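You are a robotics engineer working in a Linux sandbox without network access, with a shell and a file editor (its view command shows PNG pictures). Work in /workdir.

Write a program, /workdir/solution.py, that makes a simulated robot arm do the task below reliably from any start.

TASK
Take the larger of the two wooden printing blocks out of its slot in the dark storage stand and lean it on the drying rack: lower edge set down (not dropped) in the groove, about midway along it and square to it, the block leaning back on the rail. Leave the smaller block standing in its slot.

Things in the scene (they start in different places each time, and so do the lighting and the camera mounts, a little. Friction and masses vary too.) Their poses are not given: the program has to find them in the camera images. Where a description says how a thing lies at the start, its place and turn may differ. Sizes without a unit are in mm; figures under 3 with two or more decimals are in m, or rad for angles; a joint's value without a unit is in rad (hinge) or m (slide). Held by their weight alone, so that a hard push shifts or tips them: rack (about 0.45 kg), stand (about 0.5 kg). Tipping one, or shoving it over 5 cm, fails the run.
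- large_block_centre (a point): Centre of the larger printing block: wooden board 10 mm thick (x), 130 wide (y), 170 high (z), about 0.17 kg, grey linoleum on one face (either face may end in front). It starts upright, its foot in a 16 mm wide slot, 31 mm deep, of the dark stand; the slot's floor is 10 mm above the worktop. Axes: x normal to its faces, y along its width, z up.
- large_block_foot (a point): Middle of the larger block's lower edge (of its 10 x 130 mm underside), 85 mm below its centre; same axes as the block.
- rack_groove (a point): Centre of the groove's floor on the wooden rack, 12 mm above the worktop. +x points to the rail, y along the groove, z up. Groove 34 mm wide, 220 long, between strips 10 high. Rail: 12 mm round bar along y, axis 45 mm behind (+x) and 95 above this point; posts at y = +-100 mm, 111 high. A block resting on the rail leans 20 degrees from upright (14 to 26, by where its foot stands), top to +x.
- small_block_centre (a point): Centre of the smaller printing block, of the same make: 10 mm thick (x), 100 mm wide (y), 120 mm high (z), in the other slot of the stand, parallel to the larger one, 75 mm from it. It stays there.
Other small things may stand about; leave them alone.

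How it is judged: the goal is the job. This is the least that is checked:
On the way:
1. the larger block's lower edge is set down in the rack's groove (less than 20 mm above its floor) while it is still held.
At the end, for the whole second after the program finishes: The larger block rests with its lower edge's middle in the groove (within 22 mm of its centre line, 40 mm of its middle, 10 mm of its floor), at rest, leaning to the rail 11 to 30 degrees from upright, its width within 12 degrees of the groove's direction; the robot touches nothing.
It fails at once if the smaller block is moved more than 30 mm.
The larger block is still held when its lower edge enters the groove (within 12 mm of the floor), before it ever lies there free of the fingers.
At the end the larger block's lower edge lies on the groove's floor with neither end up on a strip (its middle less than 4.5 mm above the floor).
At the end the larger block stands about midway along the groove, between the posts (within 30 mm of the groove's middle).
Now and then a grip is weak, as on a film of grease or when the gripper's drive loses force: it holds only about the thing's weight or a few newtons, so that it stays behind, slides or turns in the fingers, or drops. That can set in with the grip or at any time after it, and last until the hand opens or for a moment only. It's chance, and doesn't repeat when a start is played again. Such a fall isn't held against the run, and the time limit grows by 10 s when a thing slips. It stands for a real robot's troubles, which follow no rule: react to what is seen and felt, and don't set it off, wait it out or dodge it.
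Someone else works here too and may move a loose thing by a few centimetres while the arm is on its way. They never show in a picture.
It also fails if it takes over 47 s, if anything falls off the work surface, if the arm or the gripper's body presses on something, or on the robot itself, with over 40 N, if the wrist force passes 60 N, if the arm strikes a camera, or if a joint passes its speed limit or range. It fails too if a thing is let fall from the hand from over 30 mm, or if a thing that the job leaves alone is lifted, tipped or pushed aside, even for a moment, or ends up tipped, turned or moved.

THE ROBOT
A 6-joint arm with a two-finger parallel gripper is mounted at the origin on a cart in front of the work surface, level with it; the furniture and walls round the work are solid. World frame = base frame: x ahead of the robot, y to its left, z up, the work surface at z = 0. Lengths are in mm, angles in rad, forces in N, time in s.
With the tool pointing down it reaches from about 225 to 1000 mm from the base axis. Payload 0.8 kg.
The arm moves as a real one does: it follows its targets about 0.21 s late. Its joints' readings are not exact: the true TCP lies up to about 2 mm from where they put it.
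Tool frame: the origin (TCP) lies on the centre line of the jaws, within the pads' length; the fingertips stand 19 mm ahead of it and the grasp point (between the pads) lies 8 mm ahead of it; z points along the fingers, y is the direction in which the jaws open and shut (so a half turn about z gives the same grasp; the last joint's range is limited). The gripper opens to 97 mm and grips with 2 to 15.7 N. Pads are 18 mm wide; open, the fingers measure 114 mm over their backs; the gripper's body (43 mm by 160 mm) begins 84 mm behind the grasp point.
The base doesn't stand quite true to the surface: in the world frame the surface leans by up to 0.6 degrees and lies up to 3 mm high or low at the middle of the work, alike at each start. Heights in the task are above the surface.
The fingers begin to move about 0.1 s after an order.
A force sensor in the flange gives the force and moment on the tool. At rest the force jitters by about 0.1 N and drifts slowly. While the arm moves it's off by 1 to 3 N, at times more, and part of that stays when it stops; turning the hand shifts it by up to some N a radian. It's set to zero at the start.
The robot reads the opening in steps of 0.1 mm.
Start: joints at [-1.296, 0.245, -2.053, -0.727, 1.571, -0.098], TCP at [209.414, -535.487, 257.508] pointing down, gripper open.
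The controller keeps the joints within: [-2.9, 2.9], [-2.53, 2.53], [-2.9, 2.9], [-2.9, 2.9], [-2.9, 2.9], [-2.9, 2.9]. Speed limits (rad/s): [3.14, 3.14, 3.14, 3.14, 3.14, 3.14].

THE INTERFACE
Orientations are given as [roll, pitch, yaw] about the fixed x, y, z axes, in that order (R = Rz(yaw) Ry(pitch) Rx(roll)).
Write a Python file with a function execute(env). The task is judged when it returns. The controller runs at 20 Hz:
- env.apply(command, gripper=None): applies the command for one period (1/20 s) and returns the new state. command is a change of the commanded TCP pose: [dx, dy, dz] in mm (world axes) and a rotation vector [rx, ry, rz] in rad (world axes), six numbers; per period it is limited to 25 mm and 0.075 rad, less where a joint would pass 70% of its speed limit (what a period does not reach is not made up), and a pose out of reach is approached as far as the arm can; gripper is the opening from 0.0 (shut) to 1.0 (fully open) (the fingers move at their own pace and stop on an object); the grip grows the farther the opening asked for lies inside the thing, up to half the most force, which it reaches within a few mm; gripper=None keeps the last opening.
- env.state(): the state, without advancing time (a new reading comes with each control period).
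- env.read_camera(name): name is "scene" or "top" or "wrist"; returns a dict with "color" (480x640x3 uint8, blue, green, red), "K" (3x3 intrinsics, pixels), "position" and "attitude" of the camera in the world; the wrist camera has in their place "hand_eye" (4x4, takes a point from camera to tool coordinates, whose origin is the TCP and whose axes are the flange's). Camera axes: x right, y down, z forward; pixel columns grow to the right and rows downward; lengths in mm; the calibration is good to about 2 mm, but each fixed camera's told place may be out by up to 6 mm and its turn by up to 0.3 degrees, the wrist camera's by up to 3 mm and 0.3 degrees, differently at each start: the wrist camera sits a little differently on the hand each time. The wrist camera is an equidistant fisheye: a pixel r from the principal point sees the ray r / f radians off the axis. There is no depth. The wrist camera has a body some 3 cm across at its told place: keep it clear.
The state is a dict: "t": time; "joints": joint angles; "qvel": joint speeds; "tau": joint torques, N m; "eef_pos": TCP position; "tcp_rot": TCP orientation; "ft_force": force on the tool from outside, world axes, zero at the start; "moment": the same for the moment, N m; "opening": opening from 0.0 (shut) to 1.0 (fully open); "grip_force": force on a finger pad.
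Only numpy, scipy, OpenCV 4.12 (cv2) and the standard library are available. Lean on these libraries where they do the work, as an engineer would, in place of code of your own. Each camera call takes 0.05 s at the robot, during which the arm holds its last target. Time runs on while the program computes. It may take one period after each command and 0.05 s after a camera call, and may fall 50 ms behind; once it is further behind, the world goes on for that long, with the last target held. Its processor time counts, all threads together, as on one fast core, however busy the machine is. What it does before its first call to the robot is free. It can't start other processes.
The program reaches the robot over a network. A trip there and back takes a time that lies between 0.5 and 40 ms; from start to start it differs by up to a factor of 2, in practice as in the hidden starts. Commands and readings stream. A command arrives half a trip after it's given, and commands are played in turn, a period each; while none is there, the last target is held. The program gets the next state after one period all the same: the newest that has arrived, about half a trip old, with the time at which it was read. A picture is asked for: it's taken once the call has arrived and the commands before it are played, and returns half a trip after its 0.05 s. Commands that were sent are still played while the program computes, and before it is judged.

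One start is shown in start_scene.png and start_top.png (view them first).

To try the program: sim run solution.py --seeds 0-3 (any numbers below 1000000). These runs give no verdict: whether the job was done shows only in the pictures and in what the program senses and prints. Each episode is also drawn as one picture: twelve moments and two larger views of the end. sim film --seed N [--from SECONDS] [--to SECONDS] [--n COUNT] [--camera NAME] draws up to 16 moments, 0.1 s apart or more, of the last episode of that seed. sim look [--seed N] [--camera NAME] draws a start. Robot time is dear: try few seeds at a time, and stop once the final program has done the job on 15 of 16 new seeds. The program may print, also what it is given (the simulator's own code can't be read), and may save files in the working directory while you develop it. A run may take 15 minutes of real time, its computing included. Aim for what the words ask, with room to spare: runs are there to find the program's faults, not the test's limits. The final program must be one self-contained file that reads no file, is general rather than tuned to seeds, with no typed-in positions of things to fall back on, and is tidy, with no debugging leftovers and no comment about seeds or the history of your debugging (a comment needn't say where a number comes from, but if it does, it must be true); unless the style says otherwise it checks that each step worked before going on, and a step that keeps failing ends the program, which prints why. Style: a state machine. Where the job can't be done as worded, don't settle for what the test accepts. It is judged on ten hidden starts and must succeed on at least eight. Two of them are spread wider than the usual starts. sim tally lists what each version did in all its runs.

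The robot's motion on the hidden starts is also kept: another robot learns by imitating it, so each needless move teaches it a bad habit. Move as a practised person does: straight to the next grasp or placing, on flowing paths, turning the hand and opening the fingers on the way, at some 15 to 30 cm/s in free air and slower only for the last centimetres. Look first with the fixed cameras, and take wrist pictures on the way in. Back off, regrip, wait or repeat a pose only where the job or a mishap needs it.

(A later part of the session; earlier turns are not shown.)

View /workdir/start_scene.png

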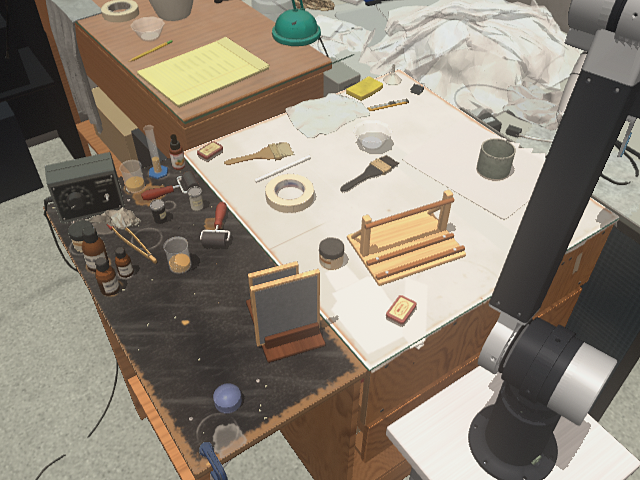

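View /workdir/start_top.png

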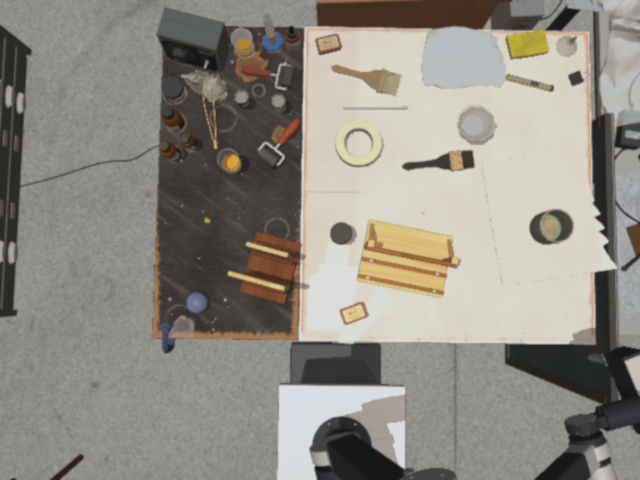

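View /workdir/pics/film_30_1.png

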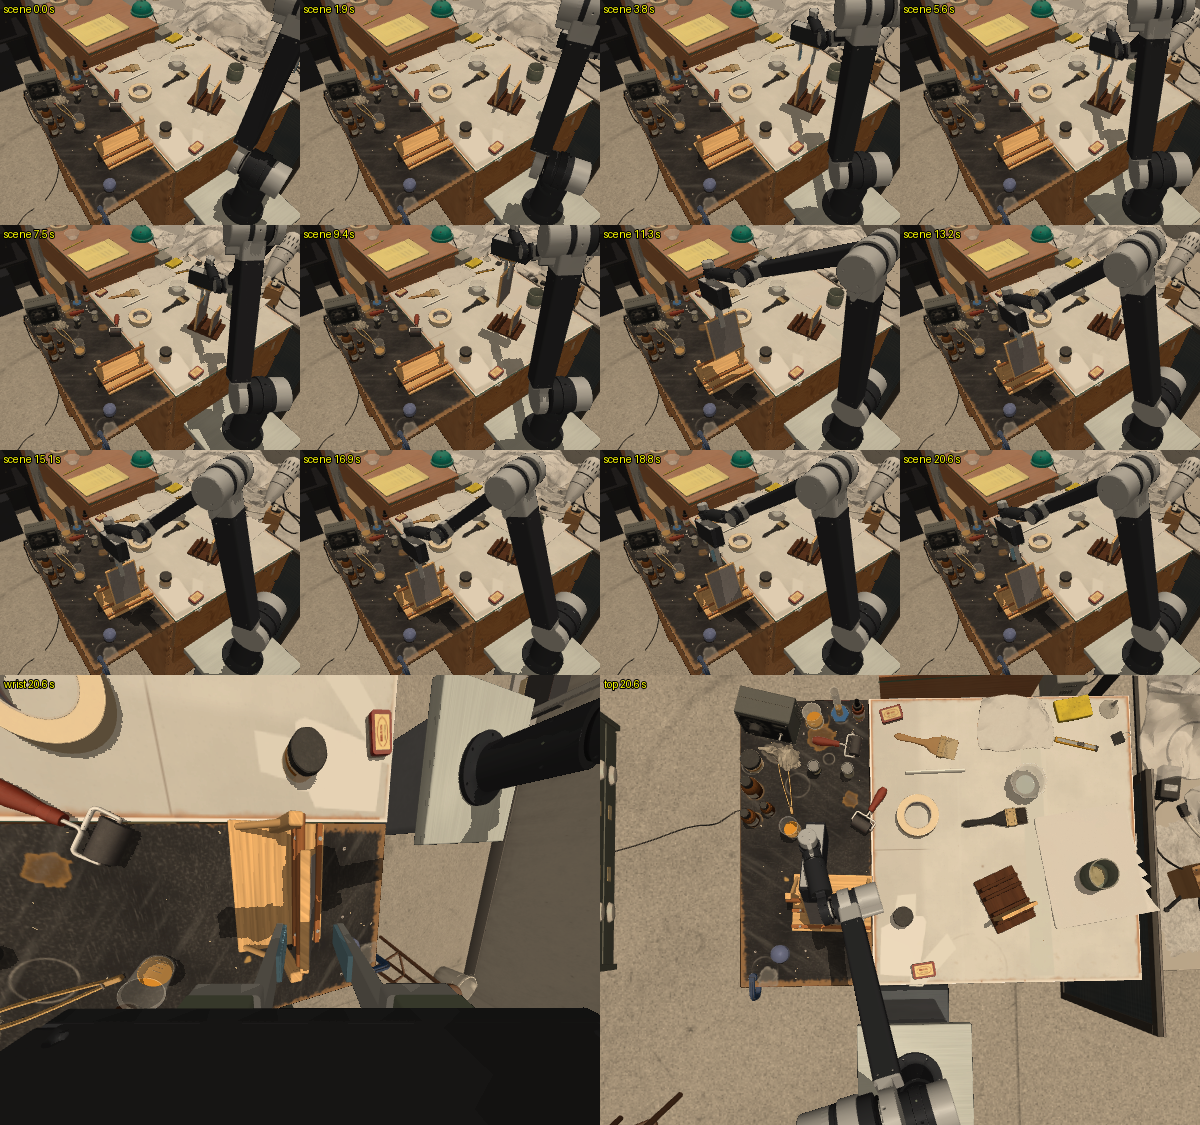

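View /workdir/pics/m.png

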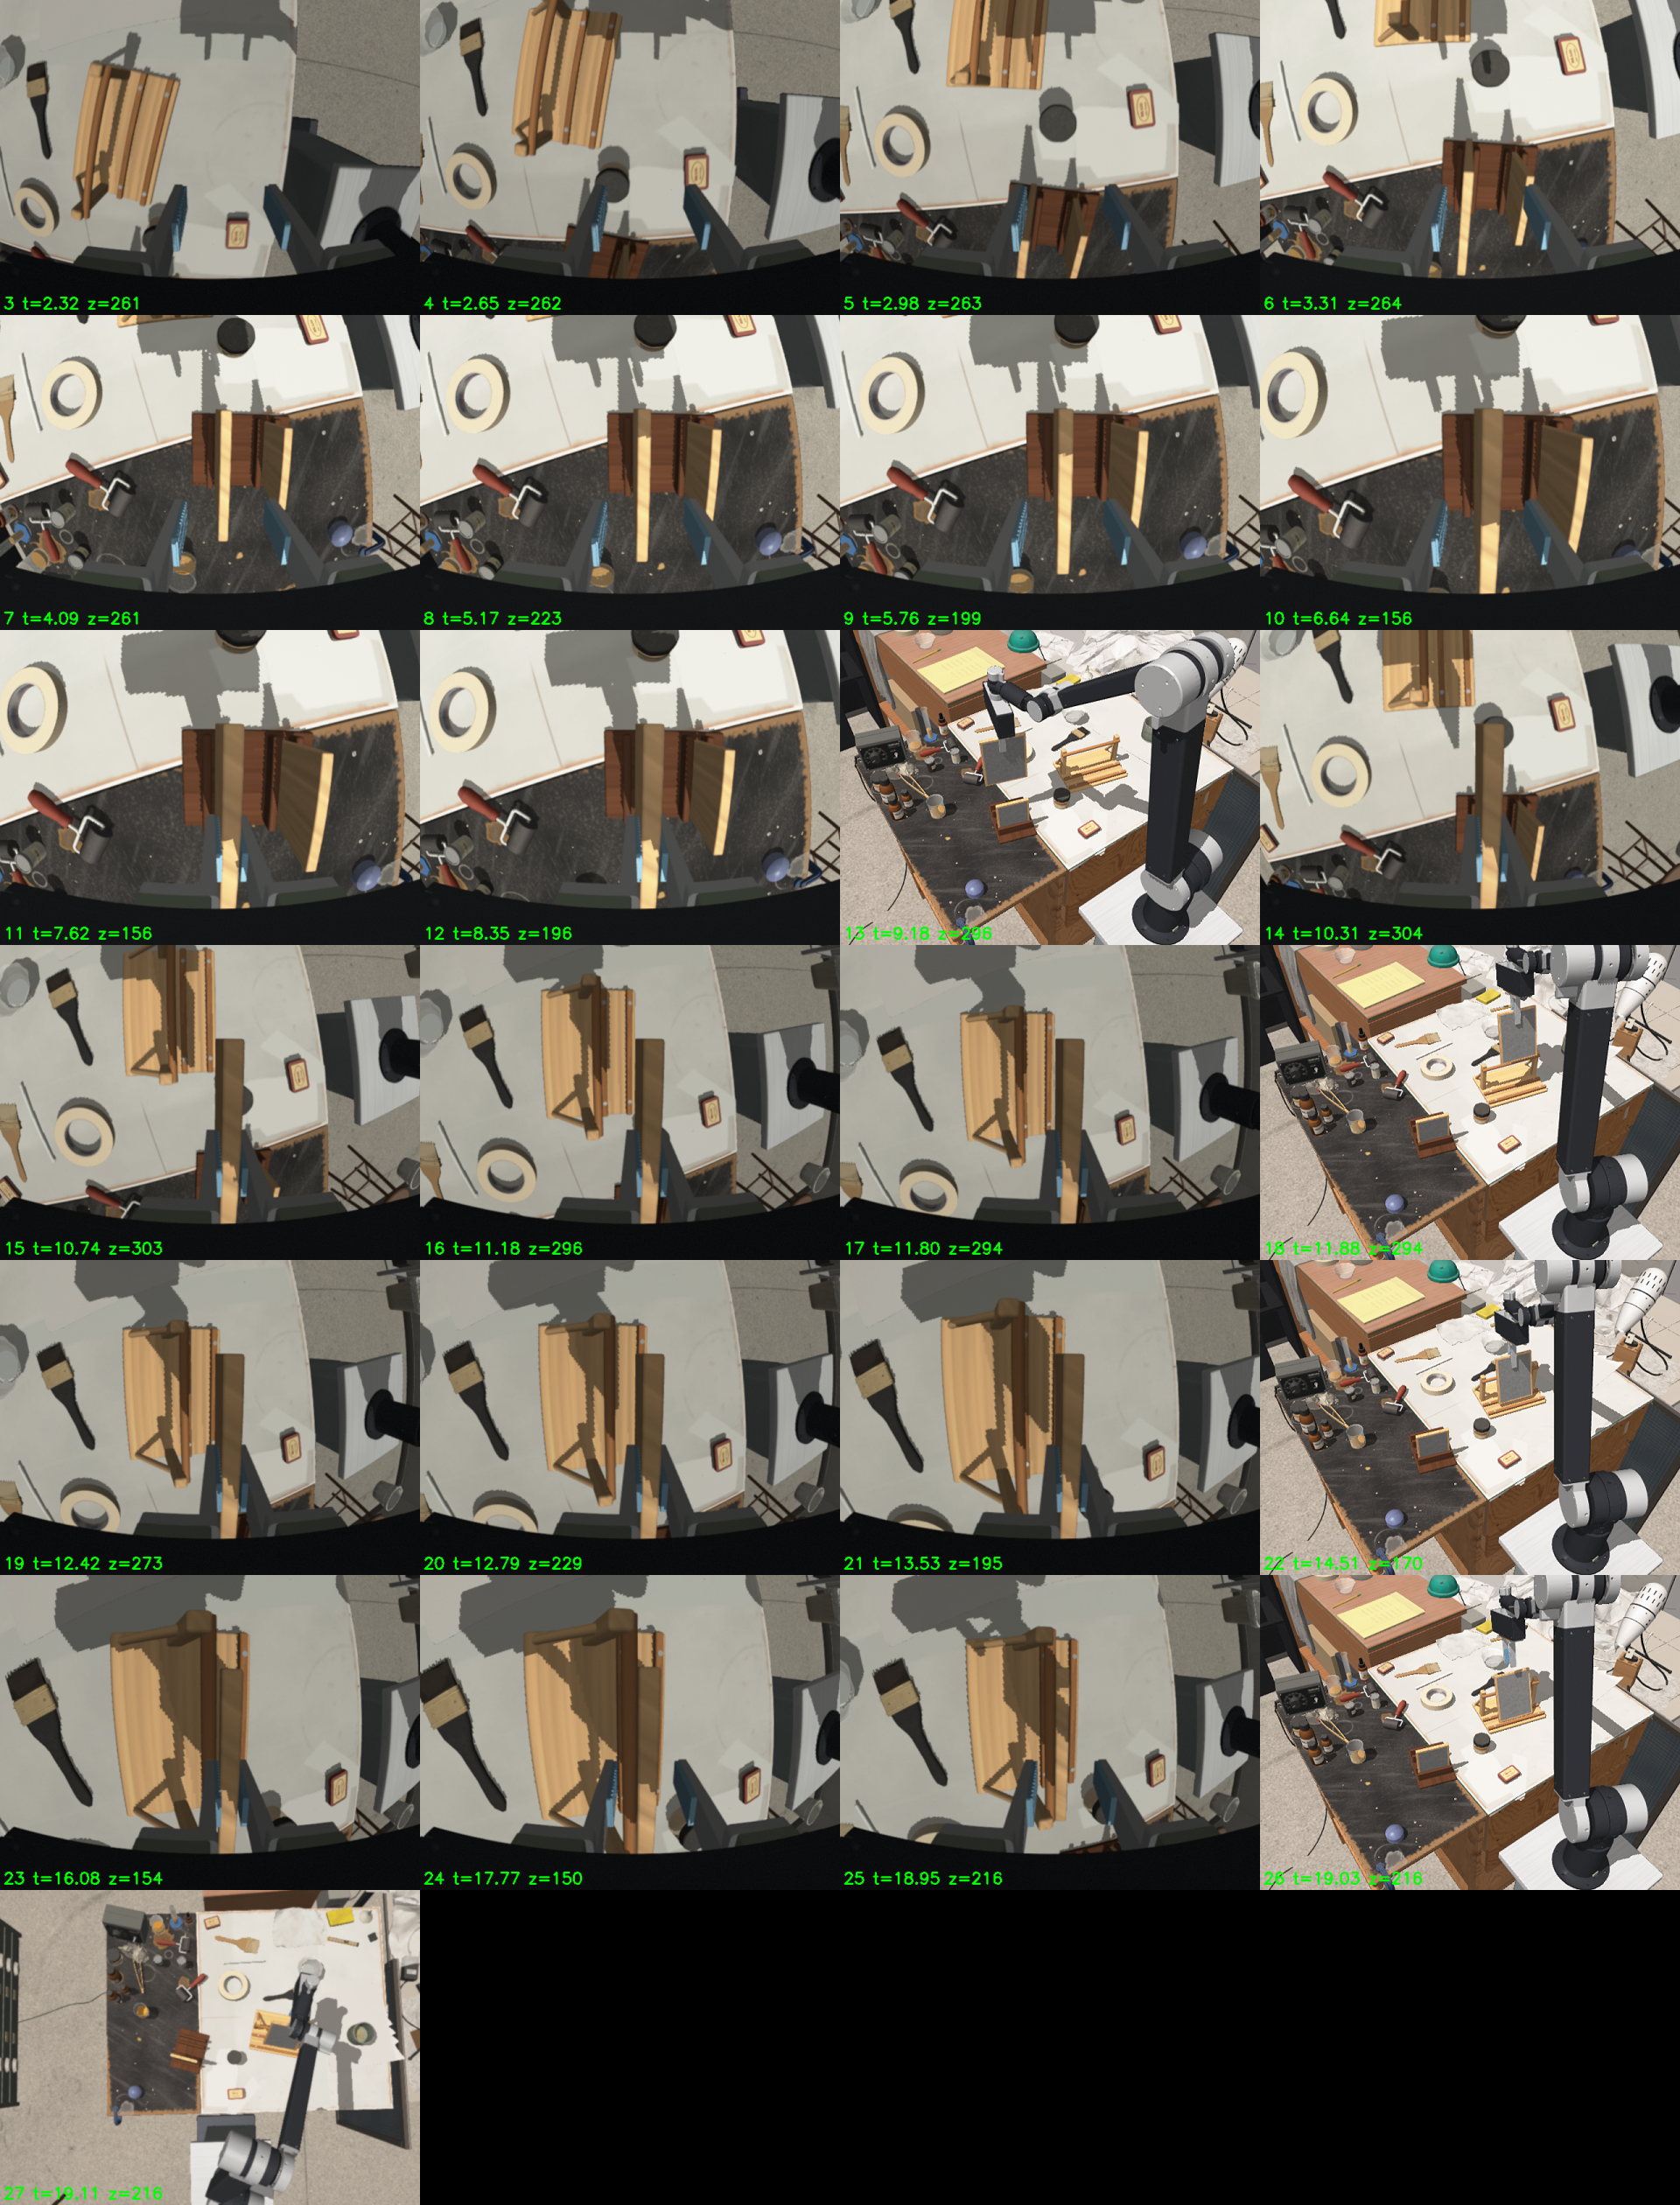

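```bash
cd /workdir; python3 -c "import matplotlib; print(matplotlib.__version__)"; cat > dev/dump.py <<'E'
import pickle,sys,numpy as np
np.set_printoptions(precision=2,suppress=True,linewidth=200,formatter={"float":lambda x:"%7.2f"%x})
L=pickle.load(open(f"logs/s{sys.argv[1]}.pkl","rb")); a,b=float(sys.argv[2]),float(sys.argv[3]); ev=int(sys.argv[4]) if len(sys.argv)>4 else 1
p=None;n=0
for e in L:
    if p is None: p=e[3]["eef_pos"].copy()
    if e[0]=="apply":
        p+=e[1][:3]; s=e[3]; n+=1
        if a<=s["t"]<=b and n%ev==0: print("%.3f"%s["t"],p,s["eef_pos"],s["ft_force"],s["moment"]*10,"o%.1f g%.1f cpu%.0f"%(s["opening"]*97,s["grip_force"],e[4]*1000))
    elif a<=e[4]["t"]<=b: print("   cam",e[1],"%.3f %.3f cpu%.0f"%(e[3]["t"],e[4]["t"],e[5]*1000))
E
python3 dev/dump.py 2 1.9 3.6;echo; python3 dev/dump.py 2 6.5 14.5 2; echo; python3 dev/dump.py 2 14.5 18; echo;  python3 dev/dump.py 1 14.8 18.5
```

```text
1.942 [ 359.21 -238.85  258.17] [ 314.95 -334.29  260.14] [  -2.46   -0.89   -0.42] [  -0.03    0.20    0.06] o53.3 g0.0 cpu0
1.992 [ 369.93 -217.68  258.27] [ 325.05 -314.86  260.26] [  -2.29    0.16   -1.06] [  -0.24    0.02    0.11] o53.3 g0.0 cpu0
2.042 [ 380.69 -196.41  258.37] [ 335.35 -294.97  260.38] [  -0.45   -1.84    0.31] [   0.17   -0.12    0.18] o53.3 g0.0 cpu0
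2.092 [ 391.45 -175.15  258.48] [ 345.84 -274.74  260.52] [   0.27   -0.91   -0.50] [  -0.03   -0.11   -0.02] o53.3 g0.0 cpu0
2.142 [ 402.17 -153.97  258.58] [ 356.47 -254.25  260.69] [  -0.69   -1.08    0.28] [  -0.01   -0.03    0.11] o53.3 g0.0 cpu0
2.192 [ 412.80 -132.96  258.68] [ 367.18 -233.55  260.86] [  -0.74    0.70    0.25] [  -0.04   -0.03   -0.00] o53.3 g0.0 cpu0
2.242 [ 423.31 -112.20  258.78] [ 377.93 -212.72  261.03] [  -1.55   -0.42    0.38] [   0.07    0.01   -0.04] o53.3 g0.0 cpu0
   cam wrist 2.242 2.317 cpu0
2.367 [ 433.65  -91.77  258.88] [ 402.40 -160.87  261.15] [  -0.64    1.19    0.09] [   0.89   -0.35    0.20] o53.3 g0.0 cpu0
2.417 [ 443.78  -71.75  258.97] [ 408.69 -144.16  261.15] [  -1.80    0.32    0.26] [   0.55   -0.30    0.13] o53.3 g0.0 cpu1
2.467 [ 453.67  -52.23  259.07] [ 414.21 -129.35  261.01] [  -1.10   -1.63   -0.79] [   0.13    0.10    0.04] o53.3 g0.0 cpu0
2.517 [ 463.26  -33.28  259.16] [ 420.99 -114.40  261.16] [  -0.83   -1.49    0.48] [  -0.17    0.28    0.39] o53.3 g0.0 cpu0
2.567 [ 472.53  -14.96  259.25] [ 429.05  -98.58  261.52] [  -0.96   -1.69    0.97] [   0.07    0.04    0.04] o53.3 g0.0 cpu0
   cam wrist 2.567 2.650 cpu0
2.700 [ 481.43    2.63  259.33] [ 452.38  -54.23  262.39] [  -0.55   -0.74   -0.15] [   0.96   -0.41    0.18] o53.3 g0.0 cpu0
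2.750 [ 489.94   19.44  259.41] [ 458.72  -41.09  262.34] [  -0.45    0.68   -1.20] [   0.28   -0.35    0.26] o53.3 g0.0 cpu0
2.800 [ 498.02   35.40  259.49] [ 464.09  -29.30  262.25] [  -1.66   -1.45   -1.89] [   0.02    0.14    0.23] o53.3 g0.0 cpu0
2.850 [ 505.63   50.44  259.56] [ 469.96  -16.98  262.34] [  -2.02   -0.67   -0.35] [  -0.14    0.14    0.33] o53.3 g0.0 cpu0
2.900 [ 512.75   64.51  259.63] [ 476.67   -3.77  262.59] [  -2.03    0.13   -0.74] [   0.06    0.05    0.29] o53.3 g0.0 cpu0
   cam wrist 2.900 2.983 cpu0
3.033 [ 519.35   77.55  259.69] [ 495.66   32.72  263.16] [   0.23   -0.84    0.74] [   0.73   -0.53    0.32] o53.3 g0.0 cpu0
3.083 [ 525.40   89.50  259.75] [ 500.87   43.30  263.10] [  -0.05   -0.79   -0.22] [   0.15   -0.18    0.18] o53.3 g0.0 cpu0
3.133 [ 530.88  100.33  259.80] [ 505.07   52.56  262.98] [  -0.48   -1.24    0.67] [   0.10    0.08    0.03] o53.3 g0.0 cpu0
3.183 [ 535.77  109.99  259.85] [ 509.49   61.97  263.04] [  -0.51   -2.07    0.48] [  -0.02    0.06    0.29] o53.3 g0.0 cpu0
3.233 [ 540.05  118.44  259.89] [ 514.42   71.78  263.23] [  -0.59   -3.53   -0.40] [  -0.04    0.03    0.13] o53.3 g0.0 cpu0
   cam wrist 3.233 3.308 cpu0
3.358 [ 543.70  125.65  259.93] [ 526.87   95.93  263.62] [  -0.72   -0.89    0.59] [   0.38   -0.34    0.21] o53.3 g0.0 cpu0
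3.408 [ 546.70  131.58  259.95] [ 530.57  103.31  263.58] [  -1.03   -0.49    0.58] [   0.42   -0.26    0.43] o53.3 g0.0 cpu0
3.458 [ 549.05  136.22  259.98] [ 533.43  109.49  263.48] [  -0.63   -1.01    0.21] [   0.18   -0.11    0.20] o53.3 g0.0 cpu0
3.508 [ 550.73  139.55  259.99] [ 536.15  115.32  263.49] [  -0.29   -1.23    0.52] [   0.19   -0.18    0.35] o53.3 g0.0 cpu0
3.558 [ 551.75  141.55  260.00] [ 538.91  120.91  263.58] [  -0.21   -0.40   -0.18] [  -0.00   -0.15    0.18] o53.3 g0.0 cpu0

6.558 [ 548.45  143.50  155.00] [ 548.67  143.09  156.31] [  -1.12   -1.47   -0.08] [   0.03   -0.26    0.37] o53.3 g0.0 cpu0
   cam wrist 6.558 6.642 cpu0
6.742 [ 548.45  143.50  155.00] [ 548.65  143.09  156.06] [  -1.00   -1.27   -0.01] [   0.30   -0.19    0.16] o53.3 g0.0 cpu0
6.842 [ 548.45  143.50  155.00] [ 548.63  143.08  155.95] [  -0.92   -1.17    0.06] [   0.17   -0.12    0.30] o47.3 g0.0 cpu0
6.942 [ 548.45  143.50  155.00] [ 548.60  143.08  155.88] [  -0.95   -1.06    0.10] [   0.11   -0.08    0.22] o33.7 g0.0 cpu0
7.042 [ 548.45  143.50  155.00] [ 548.59  143.08  155.83] [  -0.99   -1.52    0.02] [   0.11   -0.15    0.22] o18.9 g0.0 cpu0
7.142 [ 548.45  143.50  155.00] [ 548.63  143.01  155.83] [  -0.77   -1.06    0.24] [  -0.15    0.23    0.22] o10.0 g7.8 cpu0
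7.242 [ 548.45  143.50  155.00] [ 548.62  143.01  155.82] [  -1.23   -1.31    0.40] [  -0.05    0.08    0.28] o10.0 g7.8 cpu0
7.342 [ 548.45  143.50  155.00] [ 548.62  143.01  155.83] [  -1.60   -1.13    0.15] [   0.12    0.19    0.24] o10.0 g7.8 cpu0
7.442 [ 548.45  143.50  155.00] [ 548.62  143.00  155.82] [  -1.35   -1.20    0.40] [  -0.20    0.12    0.14] o10.0 g7.8 cpu0
7.542 [ 548.45  143.50  155.00] [ 548.62  143.01  155.83] [  -1.33   -1.13    0.17] [  -0.02    0.29    0.28] o10.0 g7.8 cpu0
   cam wrist 7.542 7.617 cpu0
7.717 [ 548.45  143.50  156.85] [ 548.62  143.01  155.83] [  -1.18   -1.00    0.18] [   0.02    0.38    0.23] o10.0 g7.8 cpu0
7.817 [ 548.45  143.50  162.28] [ 548.62  143.01  155.82] [  -1.10   -1.02    0.41] [   0.03    0.21    0.13] o10.0 g7.8 cpu0
7.917 [ 548.45  143.50  171.04] [ 548.37  143.03  155.79] [  -0.01   -0.20    6.15] [   2.24   -2.56    0.30] o10.0 g7.8 cpu0
8.017 [ 548.45  143.50  182.68] [ 545.49  142.33  156.88] [   1.59   -2.18   -2.19] [  -1.33   -6.22    0.18] o10.3 g7.9 cpu0
8.117 [ 548.45  143.50  196.61] [ 544.07  142.12  164.10] [   0.24   -1.27   -1.92] [  -0.95   -3.08    0.04] o10.1 g7.9 cpu1
8.217 [ 548.45  143.50  212.15] [ 545.44  142.39  176.97] [  -1.36   -1.62   -2.24] [  -0.04   -0.55    0.11] o10.0 g7.8 cpu0
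   cam wrist 8.267 8.350 cpu0
8.400 [ 548.45  143.50  228.50] [ 546.49  142.56  202.81] [  -0.17   -0.98   -1.86] [   0.10   -0.06    0.22] o10.0 g7.8 cpu0
8.500 [ 548.45  143.50  244.86] [ 546.95  142.63  213.83] [  -0.47   -2.20   -2.59] [   0.02   -0.29    0.20] o10.0 g7.8 cpu0
8.600 [ 548.45  143.50  260.39] [ 546.89  142.62  225.04] [   0.06   -1.38   -3.10] [   0.16   -0.23    0.20] o10.0 g7.8 cpu0
8.700 [ 548.45  143.50  274.33] [ 547.07  142.65  239.07] [  -0.58   -1.34   -2.63] [   0.05   -0.51    0.30] o10.0 g7.8 cpu0
8.800 [ 548.45  143.50  285.97] [ 547.32  142.69  253.94] [  -0.23   -1.70   -1.02] [   0.17   -0.02    0.40] o10.0 g7.8 cpu0
8.900 [ 548.45  143.50  294.73] [ 547.45  142.72  267.90] [  -0.32   -0.87   -1.83] [   0.14   -0.25    0.31] o10.0 g7.8 cpu0
9.000 [ 548.45  143.50  300.16] [ 547.50  142.72  279.97] [  -1.94   -1.22   -1.69] [   0.20   -0.11    0.26] o10.0 g7.8 cpu0
9.100 [ 548.45  143.50  302.00] [ 547.82  142.77  289.83] [  -0.94   -1.21   -1.52] [   0.26   -0.18    0.15] o10.0 g7.8 cpu0
   cam scene 9.100 9.183 cpu0
9.283 [ 548.47  141.39  301.95] [ 548.38  142.87  299.79] [  -0.41   -1.84   -2.12] [  -0.07   -0.38    0.29] o10.0 g7.8 cpu0
9.383 [ 548.53  135.13  301.80] [ 548.19  142.97  301.19] [  -1.29   -1.12   -1.64] [   0.15   -0.04    0.06] o10.0 g7.8 cpu0
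9.483 [ 548.62  124.87  301.54] [ 547.66  142.68  301.64] [  -1.35   -0.47   -1.99] [   0.95   -0.16    0.28] o10.0 g7.8 cpu0
9.583 [ 548.75  110.85  301.20] [ 547.66  137.59  301.82] [  -0.33   -0.63   -2.39] [   0.63   -0.09   -0.13] o10.0 g7.8 cpu0
9.683 [ 548.92   93.44  300.76] [ 548.09  127.65  301.87] [   0.08   -1.14   -2.36] [   0.51   -0.33    0.05] o10.0 g7.8 cpu0
9.783 [ 549.10   73.04  300.26] [ 548.60  113.83  301.75] [  -1.50   -1.24   -2.13] [   0.13   -0.20    0.04] o10.0 g7.8 cpu0
9.883 [ 549.32   50.17  299.69] [ 549.02   97.02  301.45] [  -0.88   -0.75   -2.77] [   0.31   -0.56    0.25] o10.0 g7.8 cpu0
9.983 [ 549.55   25.39  299.08] [ 549.36   77.65  301.01] [  -1.20   -0.75   -1.31] [   0.18   -0.63    0.23] o10.0 g7.8 cpu0
10.083 [ 549.79   -0.69  298.43] [ 549.66   55.82  300.65] [  -0.98   -1.09   -1.88] [   0.12   -0.86    0.33] o10.0 g7.8 cpu0
10.183 [ 550.03  -27.43  297.77] [ 549.85   32.01  301.34] [  -1.74   -2.10   -2.61] [   0.08   -1.16    0.34] o10.0 g7.8 cpu0
   cam wrist 10.233 10.308 cpu0
10.358 [ 550.28  -54.17  297.11] [ 550.36  -11.56  304.25] [  -0.39   -3.15   -1.48] [  -1.14   -1.03    0.43] o10.0 g7.8 cpu0
10.458 [ 550.52  -80.25  296.46] [ 550.35  -30.42  304.01] [  -1.11   -0.59   -1.58] [  -0.04   -1.55    0.08] o10.0 g7.8 cpu0
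10.558 [ 550.75 -105.03  295.85] [ 550.21  -50.14  303.43] [  -0.64   -0.68   -2.55] [   0.20   -1.38    0.18] o10.0 g7.8 cpu0
10.658 [ 550.96 -127.90  295.28] [ 550.60  -72.94  302.98] [   0.54   -0.25   -3.25] [  -0.45   -1.59    0.10] o10.0 g7.8 cpu0
   cam wrist 10.658 10.742 cpu0
10.842 [ 551.15 -148.30  294.78] [ 551.28 -112.12  302.01] [  -0.96   -2.41   -2.11] [  -0.74   -2.10    0.24] o10.0 g7.8 cpu0
10.942 [ 551.31 -165.72  294.35] [ 551.04 -126.95  300.33] [  -0.83   -1.18   -1.73] [  -0.17   -2.05    0.06] o10.0 g7.8 cpu0
11.042 [ 551.44 -179.73  294.00] [ 551.31 -143.46  298.24] [  -0.48   -0.54   -2.11] [  -0.40   -2.55    0.10] o10.0 g7.8 cpu0
   cam wrist 11.092 11.175 cpu0
11.225 [ 551.54 -189.99  293.75] [ 551.92 -171.89  295.60] [  -0.46   -2.07   -1.51] [  -1.11   -2.65    0.36] o10.0 g7.8 cpu0
11.325 [ 551.60 -196.26  293.59] [ 551.84 -180.95  294.86] [  -1.33   -1.76   -2.57] [  -0.39   -2.70    0.23] o10.0 g7.8 cpu0
11.425 [ 551.62 -198.36  293.54] [ 551.71 -188.01  294.61] [  -0.44   -0.54   -1.88] [  -0.58   -2.64    0.21] o10.0 g7.8 cpu0
11.525 [ 551.62 -198.36  293.54] [ 551.83 -193.60  294.52] [  -0.38   -1.27   -3.17] [  -0.57   -2.73    0.22] o10.0 g7.8 cpu0
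11.625 [ 551.62 -198.36  293.54] [ 551.82 -196.64  294.38] [   0.02   -0.55   -2.74] [  -0.53   -2.71    0.31] o10.0 g7.8 cpu0
11.725 [ 551.62 -198.36  293.54] [ 551.76 -197.84  294.33] [  -0.21   -1.19   -1.91] [  -0.53   -2.78    0.24] o10.0 g7.8 cpu0
   cam wrist 11.725 11.800 cpu0
   cam scene 11.800 11.883 cpu0
11.983 [ 551.62 -198.36  291.09] [ 551.75 -198.56  294.37] [  -0.06   -1.04   -1.80] [  -0.42   -2.72    0.20] o10.0 g7.8 cpu0
12.083 [ 551.62 -198.36  283.99] [ 551.75 -198.65  294.06] [   0.05   -1.08   -1.98] [  -0.30   -2.54    0.12] o10.0 g7.8 cpu0
12.183 [ 551.62 -198.36  272.93] [ 552.97 -199.23  292.95] [   0.11   -0.59   -1.84] [  -0.40   -2.66    0.14] o10.0 g7.8 cpu0
12.283 [ 551.62 -198.36  258.99] [ 555.00 -200.20  288.78] [  -0.26   -1.74   -0.67] [  -0.60   -2.63    0.22] o10.0 g7.8 cpu0
   cam wrist 12.333 12.417 cpu0
12.467 [ 551.62 -198.36  243.54] [ 552.80 -199.26  266.22] [  -0.74   -2.23   -2.58] [  -0.65   -2.74    0.15] o10.0 g7.8 cpu0
12.567 [ 551.62 -198.36  228.09] [ 552.07 -198.96  256.11] [  -0.38   -1.25   -2.58] [  -0.35   -2.54    0.25] o10.0 g7.8 cpu0
12.667 [ 551.62 -198.36  214.15] [ 552.55 -199.16  246.07] [  -0.37   -1.62   -1.19] [  -0.48   -2.86    0.28] o10.0 g7.8 cpu0
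   cam wrist 12.717 12.792 cpu0
12.842 [ 551.62 -198.36  203.09] [ 551.99 -198.92  222.87] [  -0.13    0.15   -1.81] [  -0.49   -3.00    0.21] o10.0 g7.8 cpu0
12.942 [ 551.62 -198.36  195.99] [ 551.65 -198.76  213.38] [  -0.57   -1.08   -1.96] [  -0.29   -2.61    0.22] o10.0 g7.8 cpu0
13.042 [ 551.62 -198.36  193.54] [ 551.99 -198.92  206.27] [  -0.30   -0.94   -2.20] [  -0.45   -2.95    0.09] o10.0 g7.8 cpu0
13.142 [ 551.62 -198.36  193.54] [ 551.78 -198.82  200.00] [  -0.59   -1.17   -1.74] [  -0.27   -2.77    0.21] o10.0 g7.8 cpu0
13.242 [ 551.62 -198.36  193.54] [ 551.63 -198.76  196.45] [  -0.79   -1.10   -2.51] [  -0.51   -2.81    0.23] o10.0 g7.8 cpu0
13.342 [ 551.62 -198.36  193.54] [ 551.78 -198.82  195.27] [  -0.43   -1.25   -2.10] [  -0.41   -2.60    0.29] o10.0 g7.8 cpu0
13.442 [ 551.62 -198.36  193.54] [ 551.88 -198.87  194.94] [  -0.67   -1.42   -1.99] [  -0.42   -2.58    0.21] o10.0 g7.8 cpu0
   cam wrist 13.442 13.525 cpu0
13.625 [ 552.31 -198.93  191.89] [ 551.83 -198.84  194.60] [  -0.63   -1.29   -1.90] [  -0.54   -2.43    0.31] o10.0 g7.8 cpu0
13.725 [ 554.20 -200.49  187.37] [ 551.98 -198.91  194.20] [  -0.83   -1.24   -2.34] [  -0.39   -2.71    0.07] o10.0 g7.8 cpu0
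13.825 [ 556.79 -202.61  181.21] [ 552.50 -199.23  192.19] [  -0.17   -1.83   -2.11] [  -0.06   -2.40    0.04] o10.0 g7.8 cpu0
13.925 [ 559.38 -204.74  175.05] [ 553.20 -200.36  187.68] [  -0.22   -0.68   -1.72] [  -0.18   -2.59    0.04] o10.0 g7.8 cpu0
14.025 [ 561.27 -206.29  170.53] [ 554.07 -201.73  181.24] [  -1.19   -1.50   -1.99] [  -0.37   -2.78    0.29] o10.0 g7.8 cpu0
14.125 [ 561.97 -206.86  168.88] [ 555.44 -203.29  174.93] [  -0.30   -0.77   -2.56] [  -0.47   -2.74    0.13] o10.0 g7.8 cpu0
14.225 [ 561.97 -206.86  168.88] [ 558.28 -205.30  171.43] [  -0.89   -1.01   -2.55] [  -0.55   -2.91    0.22] o10.0 g7.8 cpu0
14.325 [ 561.97 -206.86  168.88] [ 560.17 -206.53  169.97] [  -0.34   -0.36   -2.53] [  -0.57   -2.75    0.18] o10.0 g7.8 cpu0
14.425 [ 561.97 -206.86  168.88] [ 561.11 -207.07  169.69] [  -0.38   -1.11   -2.08] [  -0.34   -2.79    0.30] o10.0 g7.8 cpu0

   cam scene 14.425 14.508 cpu0
14.558 [ 561.97 -206.86  167.88] [ 561.69 -207.30  169.77] [  -0.58   -0.95   -2.26] [  -0.56   -2.85    0.29] o10.0 g7.8 cpu1
14.608 [ 561.97 -206.86  166.88] [ 561.83 -207.29  169.78] [  -0.45   -0.66   -1.86] [  -0.42   -2.69    0.08] o10.0 g7.8 cpu0
14.658 [ 561.97 -206.86  165.88] [ 561.94 -207.32  169.68] [  -0.25   -0.34   -1.77] [  -0.54   -2.63    0.02] o10.0 g7.8 cpu0
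14.708 [ 561.97 -206.86  164.88] [ 562.11 -207.38  169.41] [  -0.28   -0.69   -2.32] [  -0.60   -2.85    0.31] o10.0 g7.8 cpu0
14.758 [ 561.97 -206.86  163.88] [ 562.33 -207.46  168.96] [  -0.69   -0.79   -2.31] [  -0.49   -2.92    0.34] o10.0 g7.8 cpu0
14.808 [ 561.97 -206.86  162.88] [ 562.60 -207.57  168.38] [  -0.94   -0.91   -2.44] [  -0.46   -2.86    0.21] o10.0 g7.8 cpu0
14.858 [ 561.97 -206.86  161.88] [ 562.89 -207.69  167.72] [  -1.00   -0.84   -2.13] [  -0.44   -2.71    0.18] o10.0 g7.8 cpu0
14.908 [ 561.97 -206.86  160.88] [ 563.20 -207.82  167.02] [  -0.99   -0.99   -2.09] [  -0.28   -2.71    0.17] o10.0 g7.8 cpu0
14.958 [ 561.97 -206.86  159.88] [ 563.53 -207.97  166.30] [  -1.06   -1.14   -2.09] [  -0.40   -2.66    0.16] o10.0 g7.8 cpu0
15.008 [ 561.97 -206.86  158.88] [ 563.88 -208.12  165.58] [  -1.04   -0.86   -1.77] [  -0.61   -2.81    0.16] o10.0 g7.8 cpu0
15.058 [ 561.97 -206.86  157.88] [ 564.23 -208.27  164.86] [  -1.08   -0.70   -1.83] [  -0.59   -2.67    0.12] o10.0 g7.8 cpu0
15.108 [ 561.97 -206.86  156.88] [ 564.57 -208.42  164.14] [  -1.72   -0.51   -2.02] [  -0.57   -2.67   -0.04] o10.0 g7.8 cpu0
15.158 [ 561.97 -206.86  155.88] [ 564.83 -208.54  163.34] [  -1.19   -0.65   -1.77] [  -0.56   -2.95    0.25] o10.0 g7.8 cpu0
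15.208 [ 561.97 -206.86  154.88] [ 564.52 -208.40  162.12] [  -0.52   -0.46   -2.26] [  -0.67   -2.77    0.22] o10.0 g7.8 cpu0
15.258 [ 561.97 -206.86  153.88] [ 563.95 -208.14  160.69] [  -0.96   -0.83   -2.37] [  -0.49   -2.66    0.10] o10.0 g7.8 cpu0
15.308 [ 561.97 -206.86  152.88] [ 563.44 -207.90  159.27] [  -0.48   -0.77   -1.82] [  -0.45   -2.49   -0.09] o10.0 g7.8 cpu0
15.358 [ 561.97 -206.86  151.88] [ 563.06 -207.73  157.96] [  -0.69   -0.36   -1.66] [  -0.37   -2.80   -0.16] o10.0 g7.8 cpu0
< truncated lines 134-138 >
...561.97 -206.86  148.88] [ 564.24 -207.90  154.59] [   0.60    1.04    8.26] [   4.24    2.35   -1.10] o10.1 g7.9 cpu0
15.658 [ 561.97 -206.86  148.88] [ 564.71 -208.04  154.38] [   0.89    1.48   10.27] [   5.52    4.07   -1.23] o10.4 g8.0 cpu0
15.708 [ 561.97 -206.86  148.88] [ 565.02 -208.15  154.26] [   1.07    1.13   11.23] [   5.77    4.52   -1.29] o10.4 g8.0 cpu0
15.758 [ 561.97 -206.86  148.88] [ 565.25 -208.23  154.19] [   1.10    1.87   11.13] [   6.13    4.10   -1.38] o10.5 g8.0 cpu0
15.808 [ 561.97 -206.86  148.88] [ 565.39 -208.29  154.12] [   1.23    1.89   11.37] [   6.25    4.32   -1.43] o10.6 g8.0 cpu0
15.858 [ 561.97 -206.86  148.88] [ 565.50 -208.31  154.09] [   0.92    1.94   11.92] [   6.21    4.45   -1.46] o10.6 g8.0 cpu0
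15.908 [ 561.97 -206.86  148.88] [ 565.54 -208.36  154.05] [   1.07    1.76   11.74] [   5.52    4.41   -1.25] o10.6 g8.0 cpu0
15.958 [ 561.97 -206.86  148.88] [ 565.59 -208.38  154.02] [   1.12    1.79   12.07] [   5.52    4.46   -1.19] o10.6 g8.0 cpu0
16.008 [ 561.97 -206.86  148.88] [ 565.62 -208.39  154.02] [   0.98    1.54   12.11] [   5.62    4.40   -1.29] o10.6 g8.0 cpu0
   cam wrist 16.008 16.083 cpu0
16.133 [ 562.11 -206.90  148.91] [ 565.64 -208.40  154.01] [   1.00    1.59   12.06] [   5.51    4.49   -1.16] o10.8 g8.0 cpu0
16.183 [ 562.54 -207.00  148.98] [ 565.65 -208.40  154.00] [   1.01    1.50   12.17] [   5.67    4.39   -1.15] o10.8 g8.0 cpu0
16.233 [ 563.20 -207.16  149.08] [ 565.66 -208.41  154.00] [   1.23    1.56   12.69] [   5.88    4.32   -1.44] o10.8 g8.0 cpu0
16.283 [ 564.03 -207.36  149.22] [ 565.70 -208.42  153.95] [   1.76    1.54   13.24] [   5.58    4.14   -1.21] o10.8 g8.0 cpu0
16.333 [ 564.95 -207.58  149.37] [ 565.79 -208.44  153.87] [   2.45    1.74   16.05] [   5.56    3.68   -1.13] o10.8 g8.0 cpu0
16.383 [ 565.87 -207.80  149.52] [ 565.81 -208.46  153.86] [   2.14    1.33   15.88] [   5.33    3.84   -1.19] o10.6 g8.0 cpu0
16.433 [ 566.70 -208.00  149.66] [ 565.96 -208.54  153.82] [   2.40    1.51   14.38] [   4.81    3.68   -0.84] o10.5 g8.0 cpu0
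16.483 [ 567.36 -208.16  149.77] [ 566.32 -208.71  153.71] [   2.79    1.08   13.85] [   4.92    3.20   -0.87] o10.5 g7.9 cpu0
16.533 [ 567.78 -208.26  149.84] [ 566.77 -208.95  153.53] [   2.39    1.02   13.45] [   5.20    3.47   -0.82] o10.4 g7.9 cpu0
16.583 [ 567.93 -208.30  149.86] [ 567.24 -209.27  153.35] [   2.08    1.54   12.84] [   5.18    2.90   -1.49] o10.4 g7.9 cpu0
16.633 [ 567.93 -208.30  149.86] [ 567.74 -209.50  153.19] [   1.43    2.26   12.68] [   6.59    3.29   -1.70] o10.3 g7.9 cpu0
16.683 [ 567.93 -208.30  149.86] [ 567.84 -209.88  152.94] [   0.96    1.02   11.38] [   4.96    4.33   -1.30] o10.3 g7.9 cpu0
16.733 [ 567.93 -208.30  149.86] [ 567.96 -210.14  152.75] [   1.00    0.55   11.81] [   5.08    4.97   -1.05] o10.3 g7.9 cpu0
16.783 [ 567.93 -208.30  149.86] [ 568.03 -210.31  152.63] [   0.57    0.29   11.41] [   4.62    5.12   -0.70] o10.3 g7.9 cpu0
16.833 [ 567.93 -208.30  149.86] [ 568.08 -210.41  152.56] [   0.90    0.58   11.51] [   4.50    5.16   -0.70] o10.3 g7.9 cpu0
16.883 [ 567.93 -208.30  149.86] [ 568.10 -210.46  152.51] [   0.59    0.33   11.51] [   4.64    4.94   -0.51] o10.3 g7.9 cpu0
16.933 [ 567.93 -208.30  149.86] [ 568.12 -210.49  152.50] [   0.43    0.44   11.62] [   4.58    4.98   -0.65] o10.3 g7.9 cpu0
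16.983 [ 567.93 -208.30  149.86] [ 568.12 -210.50  152.48] [   0.73    0.58   10.89] [   4.39    4.60   -0.50] o10.3 g7.9 cpu0
17.033 [ 567.93 -208.30  149.86] [ 567.45 -210.53  151.85] [  -0.65   -2.03   -1.88] [  -0.45   -1.29    0.29] o11.3 g0.1 cpu0
17.083 [ 567.93 -208.30  149.86] [ 566.89 -210.33  150.84] [  -0.79   -0.34   -0.46] [  -0.35   -1.80    0.27] o16.3 g0.0 cpu0
17.133 [ 567.93 -208.30  149.86] [ 566.58 -210.31  150.03] [  -0.88   -1.09   -0.98] [  -0.32   -1.71    0.27] o22.8 g0.0 cpu0
17.183 [ 567.93 -208.30  149.86] [ 566.33 -210.27  149.54] [  -1.39   -1.30   -0.79] [  -0.30   -1.81    0.36] o30.0 g0.0 cpu0
17.233 [ 567.93 -208.30  149.86] [ 566.17 -210.27  149.32] [  -0.70   -0.82   -0.75] [  -0.35   -1.84    0.06] o35.7 g0.0 cpu0
17.283 [ 567.93 -208.30  149.86] [ 566.06 -210.27  149.24] [  -0.79   -1.19   -0.54] [  -0.22   -1.80    0.25] o37.7 g0.0 cpu0
17.333 [ 567.93 -208.30  149.86] [ 565.96 -210.27  149.22] [  -0.90   -0.83   -0.66] [  -0.39   -1.72    0.24] o38.5 g0.0 cpu1
17.383 [ 567.93 -208.30  149.86] [ 565.93 -210.19  149.20] [  -0.99   -0.90   -0.59] [  -0.14   -1.79    0.09] o38.6 g0.0 cpu0
17.433 [ 567.93 -208.30  149.86] [ 566.01 -209.82  149.19] [  -0.76   -1.28   -1.00] [  -0.09   -1.70   -0.04] o38.7 g0.0 cpu0
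17.483 [ 567.93 -208.30  149.86] [ 566.12 -209.43  149.18] [  -0.37   -1.20   -1.32] [  -0.10   -1.79    0.17] o38.7 g0.0 cpu0
17.533 [ 567.93 -208.30  149.86] [ 566.22 -209.05  149.16] [  -0.26   -1.06   -0.97] [  -0.30   -1.64    0.19] o38.9 g0.0 cpu0
17.583 [ 567.93 -208.30  149.86] [ 566.28 -208.79  149.16] [  -0.64   -1.43   -0.71] [  -0.14   -1.65    0.21] o38.9 g0.0 cpu0
17.633 [ 567.93 -208.30  149.86] [ 566.68 -208.71  149.41] [  -0.51   -1.60   -0.51] [  -0.32   -1.78    0.12] o38.9 g0.0 cpu1
17.683 [ 567.93 -208.30  149.86] [ 567.14 -208.70  149.71] [  -0.67   -1.28   -0.93] [  -0.24   -1.63    0.25] o38.9 g0.0 cpu0
   cam wrist 17.683 17.767 cpu0
17.817 [ 568.15 -208.35  150.49] [ 567.75 -208.66  150.10] [  -0.51   -1.25   -0.62] [  -0.10   -1.79    0.45] o38.9 g0.0 cpu0
17.867 [ 568.79 -208.50  152.37] [ 567.84 -208.64  150.15] [  -0.58   -0.96   -0.48] [  -0.34   -1.78    0.14] o38.9 g0.0 cpu0
17.917 [ 569.84 -208.76  155.42] [ 567.85 -208.61  150.20] [  -0.89   -1.45   -0.48] [  -0.25   -1.64    0.15] o38.9 g0.0 cpu0
17.967 [ 571.26 -209.10  159.52] [ 567.90 -208.59  150.35] [  -0.61   -1.23   -0.68] [  -0.32   -1.54    0.04] o38.9 g0.0 cpu0

14.808 [ 493.97  224.18  164.60] [ 494.11  223.74  169.83] [  -0.56   -0.76   -2.43] [  -0.03   -2.67   -0.08] o10.0 g7.8 cpu0
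14.858 [ 493.97  224.18  163.60] [ 494.09  223.73  168.84] [  -0.63   -0.40   -1.87] [   0.15   -2.91   -0.05] o10.0 g7.8 cpu0
14.908 [ 493.97  224.18  162.60] [ 494.08  223.73  167.85] [  -1.09   -0.33   -1.85] [   0.02   -2.72   -0.03] o10.0 g7.8 cpu0
14.958 [ 493.97  224.18  161.60] [ 494.08  223.73  166.86] [  -1.03   -0.82   -2.23] [  -0.05   -2.72   -0.13] o10.0 g7.8 cpu0
15.008 [ 493.97  224.18  160.60] [ 494.08  223.73  165.87] [  -0.68   -1.54   -1.90] [  -0.18   -2.69    0.03] o10.0 g7.8 cpu0
15.058 [ 493.97  224.18  159.60] [ 494.09  223.73  164.89] [  -0.57   -0.55   -2.25] [   0.10   -2.60   -0.04] o10.0 g7.8 cpu0
15.108 [ 493.97  224.18  158.60] [ 494.09  223.73  163.90] [  -0.84   -1.81   -1.78] [  -0.03   -2.57    0.08] o10.0 g7.8 cpu0
15.158 [ 493.97  224.18  157.60] [ 494.10  223.73  162.91] [  -0.97   -1.02   -1.99] [  -0.06   -2.61   -0.14] o10.0 g7.8 cpu0
15.208 [ 493.97  224.18  156.60] [ 494.10  223.73  161.92] [  -0.90   -1.15   -2.63] [  -0.08   -2.77   -0.08] o10.0 g7.8 cpu0
15.258 [ 493.97  224.18  155.60] [ 494.10  223.74  160.92] [  -0.44   -0.41   -2.94] [   0.06   -2.76    0.02] o10.0 g7.8 cpu0
15.308 [ 493.97  224.18  154.60] [ 494.10  223.73  159.93] [  -0.89   -0.39   -2.88] [   0.22   -2.58   -0.12] o10.0 g7.8 cpu0
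15.358 [ 493.97  224.18  153.60] [ 494.10  223.73  158.94] [  -0.25   -1.09   -2.15] [  -0.33   -2.57   -0.10] o10.0 g7.8 cpu0
15.408 [ 493.97  224.18  152.60] [ 494.11  223.74  157.94] [  -0.31   -0.74   -2.00] [  -0.07   -2.71   -0.02] o10.0 g7.8 cpu0
15.458 [ 493.97  224.18  151.60] [ 494.11  223.74  156.94] [  -0.46   -1.10   -1.96] [  -0.07   -2.62    0.18] o10.0 g7.8 cpu0
15.508 [ 493.97  224.18  150.60] [ 494.11  223.73  155.95] [  -0.35   -0.63   -2.22] [   0.06   -2.70   -0.05] o10.0 g7.8 cpu0
15.558 [ 493.97  224.18  149.60] [ 494.11  223.74  154.94] [  -0.77   -1.09   -2.31] [  -0.15   -2.64   -0.10] o10.0 g7.8 cpu0
15.608 [ 493.97  224.18  148.60] [ 494.11  223.73  153.94] [  -0.90   -0.92   -2.61] [   0.08   -2.70   -0.21] o10.0 g7.8 cpu0
15.658 [ 493.97  224.18  147.60] [ 494.11  223.74  152.95] [  -1.06   -0.58   -2.54] [  -0.02   -2.64    0.06] o10.0 g7.9 cpu0
15.708 [ 493.97  224.18  147.60] [ 494.11  223.73  151.95] [  -1.31   -0.70   -2.48] [   0.01   -2.60   -0.10] o10.0 g7.8 cpu1
15.758 [ 493.97  224.18  147.60] [ 494.04  223.72  150.94] [  -1.54   -0.48   -0.83] [  -0.43   -0.15   -0.30] o10.0 g7.9 cpu0
15.808 [ 493.97  224.18  147.60] [ 494.40  223.83  150.52] [  -1.93   -1.33    4.08] [  -1.33    5.26   -0.43] o10.0 g7.9 cpu0
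15.858 [ 493.97  224.18  147.60] [ 494.62  223.91  150.32] [  -3.48   -1.72    5.23] [  -1.74    7.01   -0.46] o10.1 g7.9 cpu0
15.908 [ 493.97  224.18  147.60] [ 494.77  223.99  150.20] [  -3.97   -1.24    6.43] [  -1.32    9.15   -0.49] o10.1 g8.0 cpu0
15.958 [ 493.97  224.18  147.60] [ 494.90  224.04  150.17] [  -4.57   -1.64    7.84] [  -1.34   10.42   -0.00] o10.1 g8.0 cpu0
16.008 [ 493.97  224.18  147.60] [ 494.99  224.07  150.18] [  -4.55   -1.89    7.91] [  -1.60   10.92   -0.40] o10.3 g8.0 cpu0
16.058 [ 493.97  224.18  147.60] [ 495.04  224.09  150.17] [  -4.59   -1.97    7.87] [  -1.53   11.24   -0.16] o10.3 g8.0 cpu0
16.108 [ 493.97  224.18  147.60] [ 495.08  224.10  150.17] [  -4.87   -2.25    8.38] [  -1.55   11.27    0.02] o10.3 g8.0 cpu0
16.158 [ 493.97  224.18  147.60] [ 495.10  224.10  150.14] [  -4.55   -1.84    7.66] [  -1.70   10.77   -0.01] o10.3 g8.0 cpu0
   cam wrist 16.158 16.242 cpu0
16.292 [ 494.12  224.17  147.62] [ 495.10  224.10  150.13] [  -4.87   -1.96    8.58] [  -1.70   11.88    0.04] o10.3 g8.0 cpu0
16.342 [ 494.56  224.15  147.69] [ 495.11  224.10  150.13] [  -4.86   -2.11    8.40] [  -1.72   11.55    0.11] o10.3 g8.0 cpu0
16.392 [ 495.23  224.11  147.80] [ 495.11  224.11  150.13] [  -5.06   -1.92    8.43] [  -1.66   11.77    0.05] o10.3 g8.0 cpu0
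16.442 [ 496.09  224.07  147.94] [ 495.11  224.10  150.13] [  -4.92   -2.00    8.40] [  -1.84   11.72    0.12] o10.3 g8.0 cpu0
16.492 [ 497.03  224.03  148.09] [ 495.14  224.11  150.05] [  -4.39   -1.43   10.22] [  -1.13   11.36   -0.13] o10.3 g8.0 cpu0
16.542 [ 497.98  223.98  148.24] [ 495.13  224.05  149.94] [  -3.00   -0.41   14.54] [   0.99   10.82   -0.85] o10.3 g7.9 cpu0
16.592 [ 498.84  223.94  148.38] [ 495.21  223.96  149.87] [  -1.98    0.38   10.97] [   2.01    7.41   -1.24] o10.1 g7.9 cpu0
16.642 [ 499.51  223.90  148.49] [ 495.40  223.83  149.63] [  -1.58    0.44    9.93] [   2.14    6.86   -1.52] o10.1 g7.9 cpu0
16.692 [ 499.95  223.88  148.55] [ 495.64  223.70  149.30] [  -2.19   -0.13    9.60] [   2.36    8.20   -1.47] o10.1 g7.9 cpu0
16.742 [ 500.10  223.88  148.58] [ 495.88  223.58  148.97] [  -2.88    0.58    8.96] [   2.33    9.23   -1.43] o10.3 g7.9 cpu0
16.792 [ 500.10  223.88  148.58] [ 496.08  223.48  148.66] [  -3.44   -0.05    8.05] [   2.37   10.03   -1.57] o10.3 g7.9 cpu0
16.842 [ 500.10  223.88  148.58] [ 496.26  223.40  148.39] [  -3.67    0.27    7.57] [   2.35   11.04   -1.55] o10.3 g7.9 cpu0
16.892 [ 500.10  223.88  148.58] [ 496.37  223.34  148.19] [  -3.70    0.25    7.60] [   2.51   11.52   -1.49] o10.3 g7.9 cpu0
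16.942 [ 500.10  223.88  148.58] [ 496.45  223.30  148.06] [  -4.18    0.22    7.79] [   2.54   11.65   -1.67] o10.3 g7.9 cpu0
16.992 [ 500.10  223.88  148.58] [ 496.57  223.26  148.00] [  -3.86    0.09    7.17] [   2.57   10.23   -1.64] o10.3 g7.9 cpu0
17.042 [ 500.10  223.88  148.58] [ 496.75  223.21  148.00] [  -3.76   -0.06    6.72] [   2.61    9.93   -1.53] o10.3 g7.9 cpu0
17.092 [ 500.10  223.88  148.58] [ 496.84  223.19  148.00] [  -3.75    0.15    6.76] [   2.50    9.80   -1.44] o10.3 g7.9 cpu0
17.142 [ 500.10  223.88  148.58] [ 496.87  223.17  147.99] [  -3.53    0.13    6.47] [   2.08    9.36   -1.58] o10.3 g7.9 cpu0
17.192 [ 500.10  223.88  148.58] [ 496.88  222.95  147.78] [  -0.83    0.52   -1.38] [   0.58   -1.54   -0.39] o11.3 g0.0 cpu0
17.242 [ 500.10  223.88  148.58] [ 496.84  222.72  147.37] [  -0.83   -0.53   -1.28] [  -0.01   -1.60   -0.22] o16.2 g0.0 cpu0
17.292 [ 500.10  223.88  148.58] [ 496.97  222.58  147.16] [  -0.74   -0.92   -0.81] [   0.04   -1.57   -0.10] o22.8 g0.0 cpu0
17.342 [ 500.10  223.88  148.58] [ 497.52  222.62  147.34] [  -0.70   -1.02   -1.81] [   0.03   -1.60   -0.14] o29.9 g0.0 cpu0
17.392 [ 500.10  223.88  148.58] [ 498.20  222.74  147.72] [  -0.39   -1.12   -1.22] [  -0.03   -1.50   -0.05] o35.6 g0.0 cpu0
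17.442 [ 500.10  223.88  148.58] [ 498.78  222.87  148.11] [  -0.63   -0.73   -0.59] [   0.12   -1.94   -0.19] o37.7 g0.0 cpu0
17.492 [ 500.10  223.88  148.58] [ 499.21  222.97  148.40] [  -0.24   -0.78   -0.62] [   0.04   -1.67   -0.09] o38.4 g0.0 cpu0
17.542 [ 500.10  223.88  148.58] [ 499.49  223.04  148.61] [  -0.70   -0.50   -0.61] [   0.11   -1.57   -0.03] o38.6 g0.0 cpu0
17.592 [ 500.10  223.88  148.58] [ 499.69  223.09  148.74] [  -0.51   -0.45   -0.68] [   0.18   -1.82   -0.10] o38.7 g0.0 cpu0
17.642 [ 500.10  223.88  148.58] [ 499.83  223.13  148.85] [  -0.73   -0.53   -0.92] [   0.13   -1.68   -0.01] o38.7 g0.0 cpu0
17.692 [ 500.10  223.88  148.58] [ 499.94  223.16  148.93] [  -0.58   -0.27   -1.09] [   0.21   -1.59   -0.05] o38.9 g0.0 cpu0
17.742 [ 500.10  223.88  148.58] [ 500.01  223.19  148.99] [  -0.64   -0.08   -0.95] [   0.12   -1.69   -0.02] o38.9 g0.0 cpu0
17.792 [ 500.10  223.88  148.58] [ 500.08  223.20  149.03] [  -0.60   -0.25   -0.83] [   0.08   -1.71   -0.08] o38.9 g0.0 cpu0
17.842 [ 500.10  223.88  148.58] [ 500.13  223.21  149.07] [  -0.72   -0.04   -0.70] [  -0.11   -1.59    0.05] o38.9 g0.0 cpu0
   cam wrist 17.842 17.925 cpu0
17.975 [ 500.32  223.86  149.21] [ 500.20  223.23  149.12] [  -0.77   -0.29   -0.61] [   0.16   -1.82    0.10] o38.9 g0.0 cpu0
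18.025 [ 500.99  223.83  151.09] [ 500.21  223.24  149.14] [  -0.67   -0.22   -0.72] [   0.09   -1.52   -0.12] o38.9 g0.0 cpu0
18.075 [ 502.06  223.78  154.14] [ 500.21  223.23  149.16] [  -0.72   -0.04   -0.38] [   0.15   -1.47    0.09] o38.9 g0.0 cpu0
18.125 [ 503.52  223.71  158.24] [ 500.22  223.24  149.27] [  -0.66   -0.59   -0.51] [  -0.03   -1.63    0.04] o38.9 g0.0 cpu0
18.175 [ 505.28  223.62  163.24] [ 500.33  223.27  149.55] [  -0.61   -0.81   -0.54] [  -0.01   -1.39   -0.06] o38.9 g0.0 cpu0
18.225 [ 507.30  223.52  168.95] [ 500.68  223.24  150.10] [  -1.11   -1.26   -0.33] [  -0.02   -1.71    0.08] o38.9 g0.0 cpu0
18.275 [ 509.49  223.41  175.13] [ 501.33  223.07  151.40] [  -0.11   -0.34   -1.09] [  -0.02   -1.59    0.00] o38.9 g0.0 cpu0
18.325 [ 511.77  223.30  181.57] [ 502.49  222.96  154.44] [  -0.63   -0.58   -0.99] [   0.15   -1.57    0.01] o38.9 g0.0 cpu0
18.375 [ 514.04  223.19  188.01] [ 504.22  222.97  159.12] [  -0.27   -0.96   -0.87] [   0.27   -1.69   -0.03] o38.9 g0.0 cpu0
18.425 [ 516.23  223.08  194.20] [ 506.35  223.03  164.93] [  -0.88   -0.54   -0.93] [  -0.04   -1.75    0.01] o38.9 g0.0 cpu0
18.475 [ 518.25  222.98  199.90] [ 508.66  223.12  171.33] [  -0.77   -0.72   -0.19] [   0.14   -1.55    0.03] o38.9 g0.0 cpu0
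Traceback (most recent call last):
  File "<string>", line 1, in <module>
    import matplotlib; print(matplotlib.__version__)
    ^^^^^^^^^^^^^^^^^
ModuleNotFoundError: No module named 'matplotlib'
```

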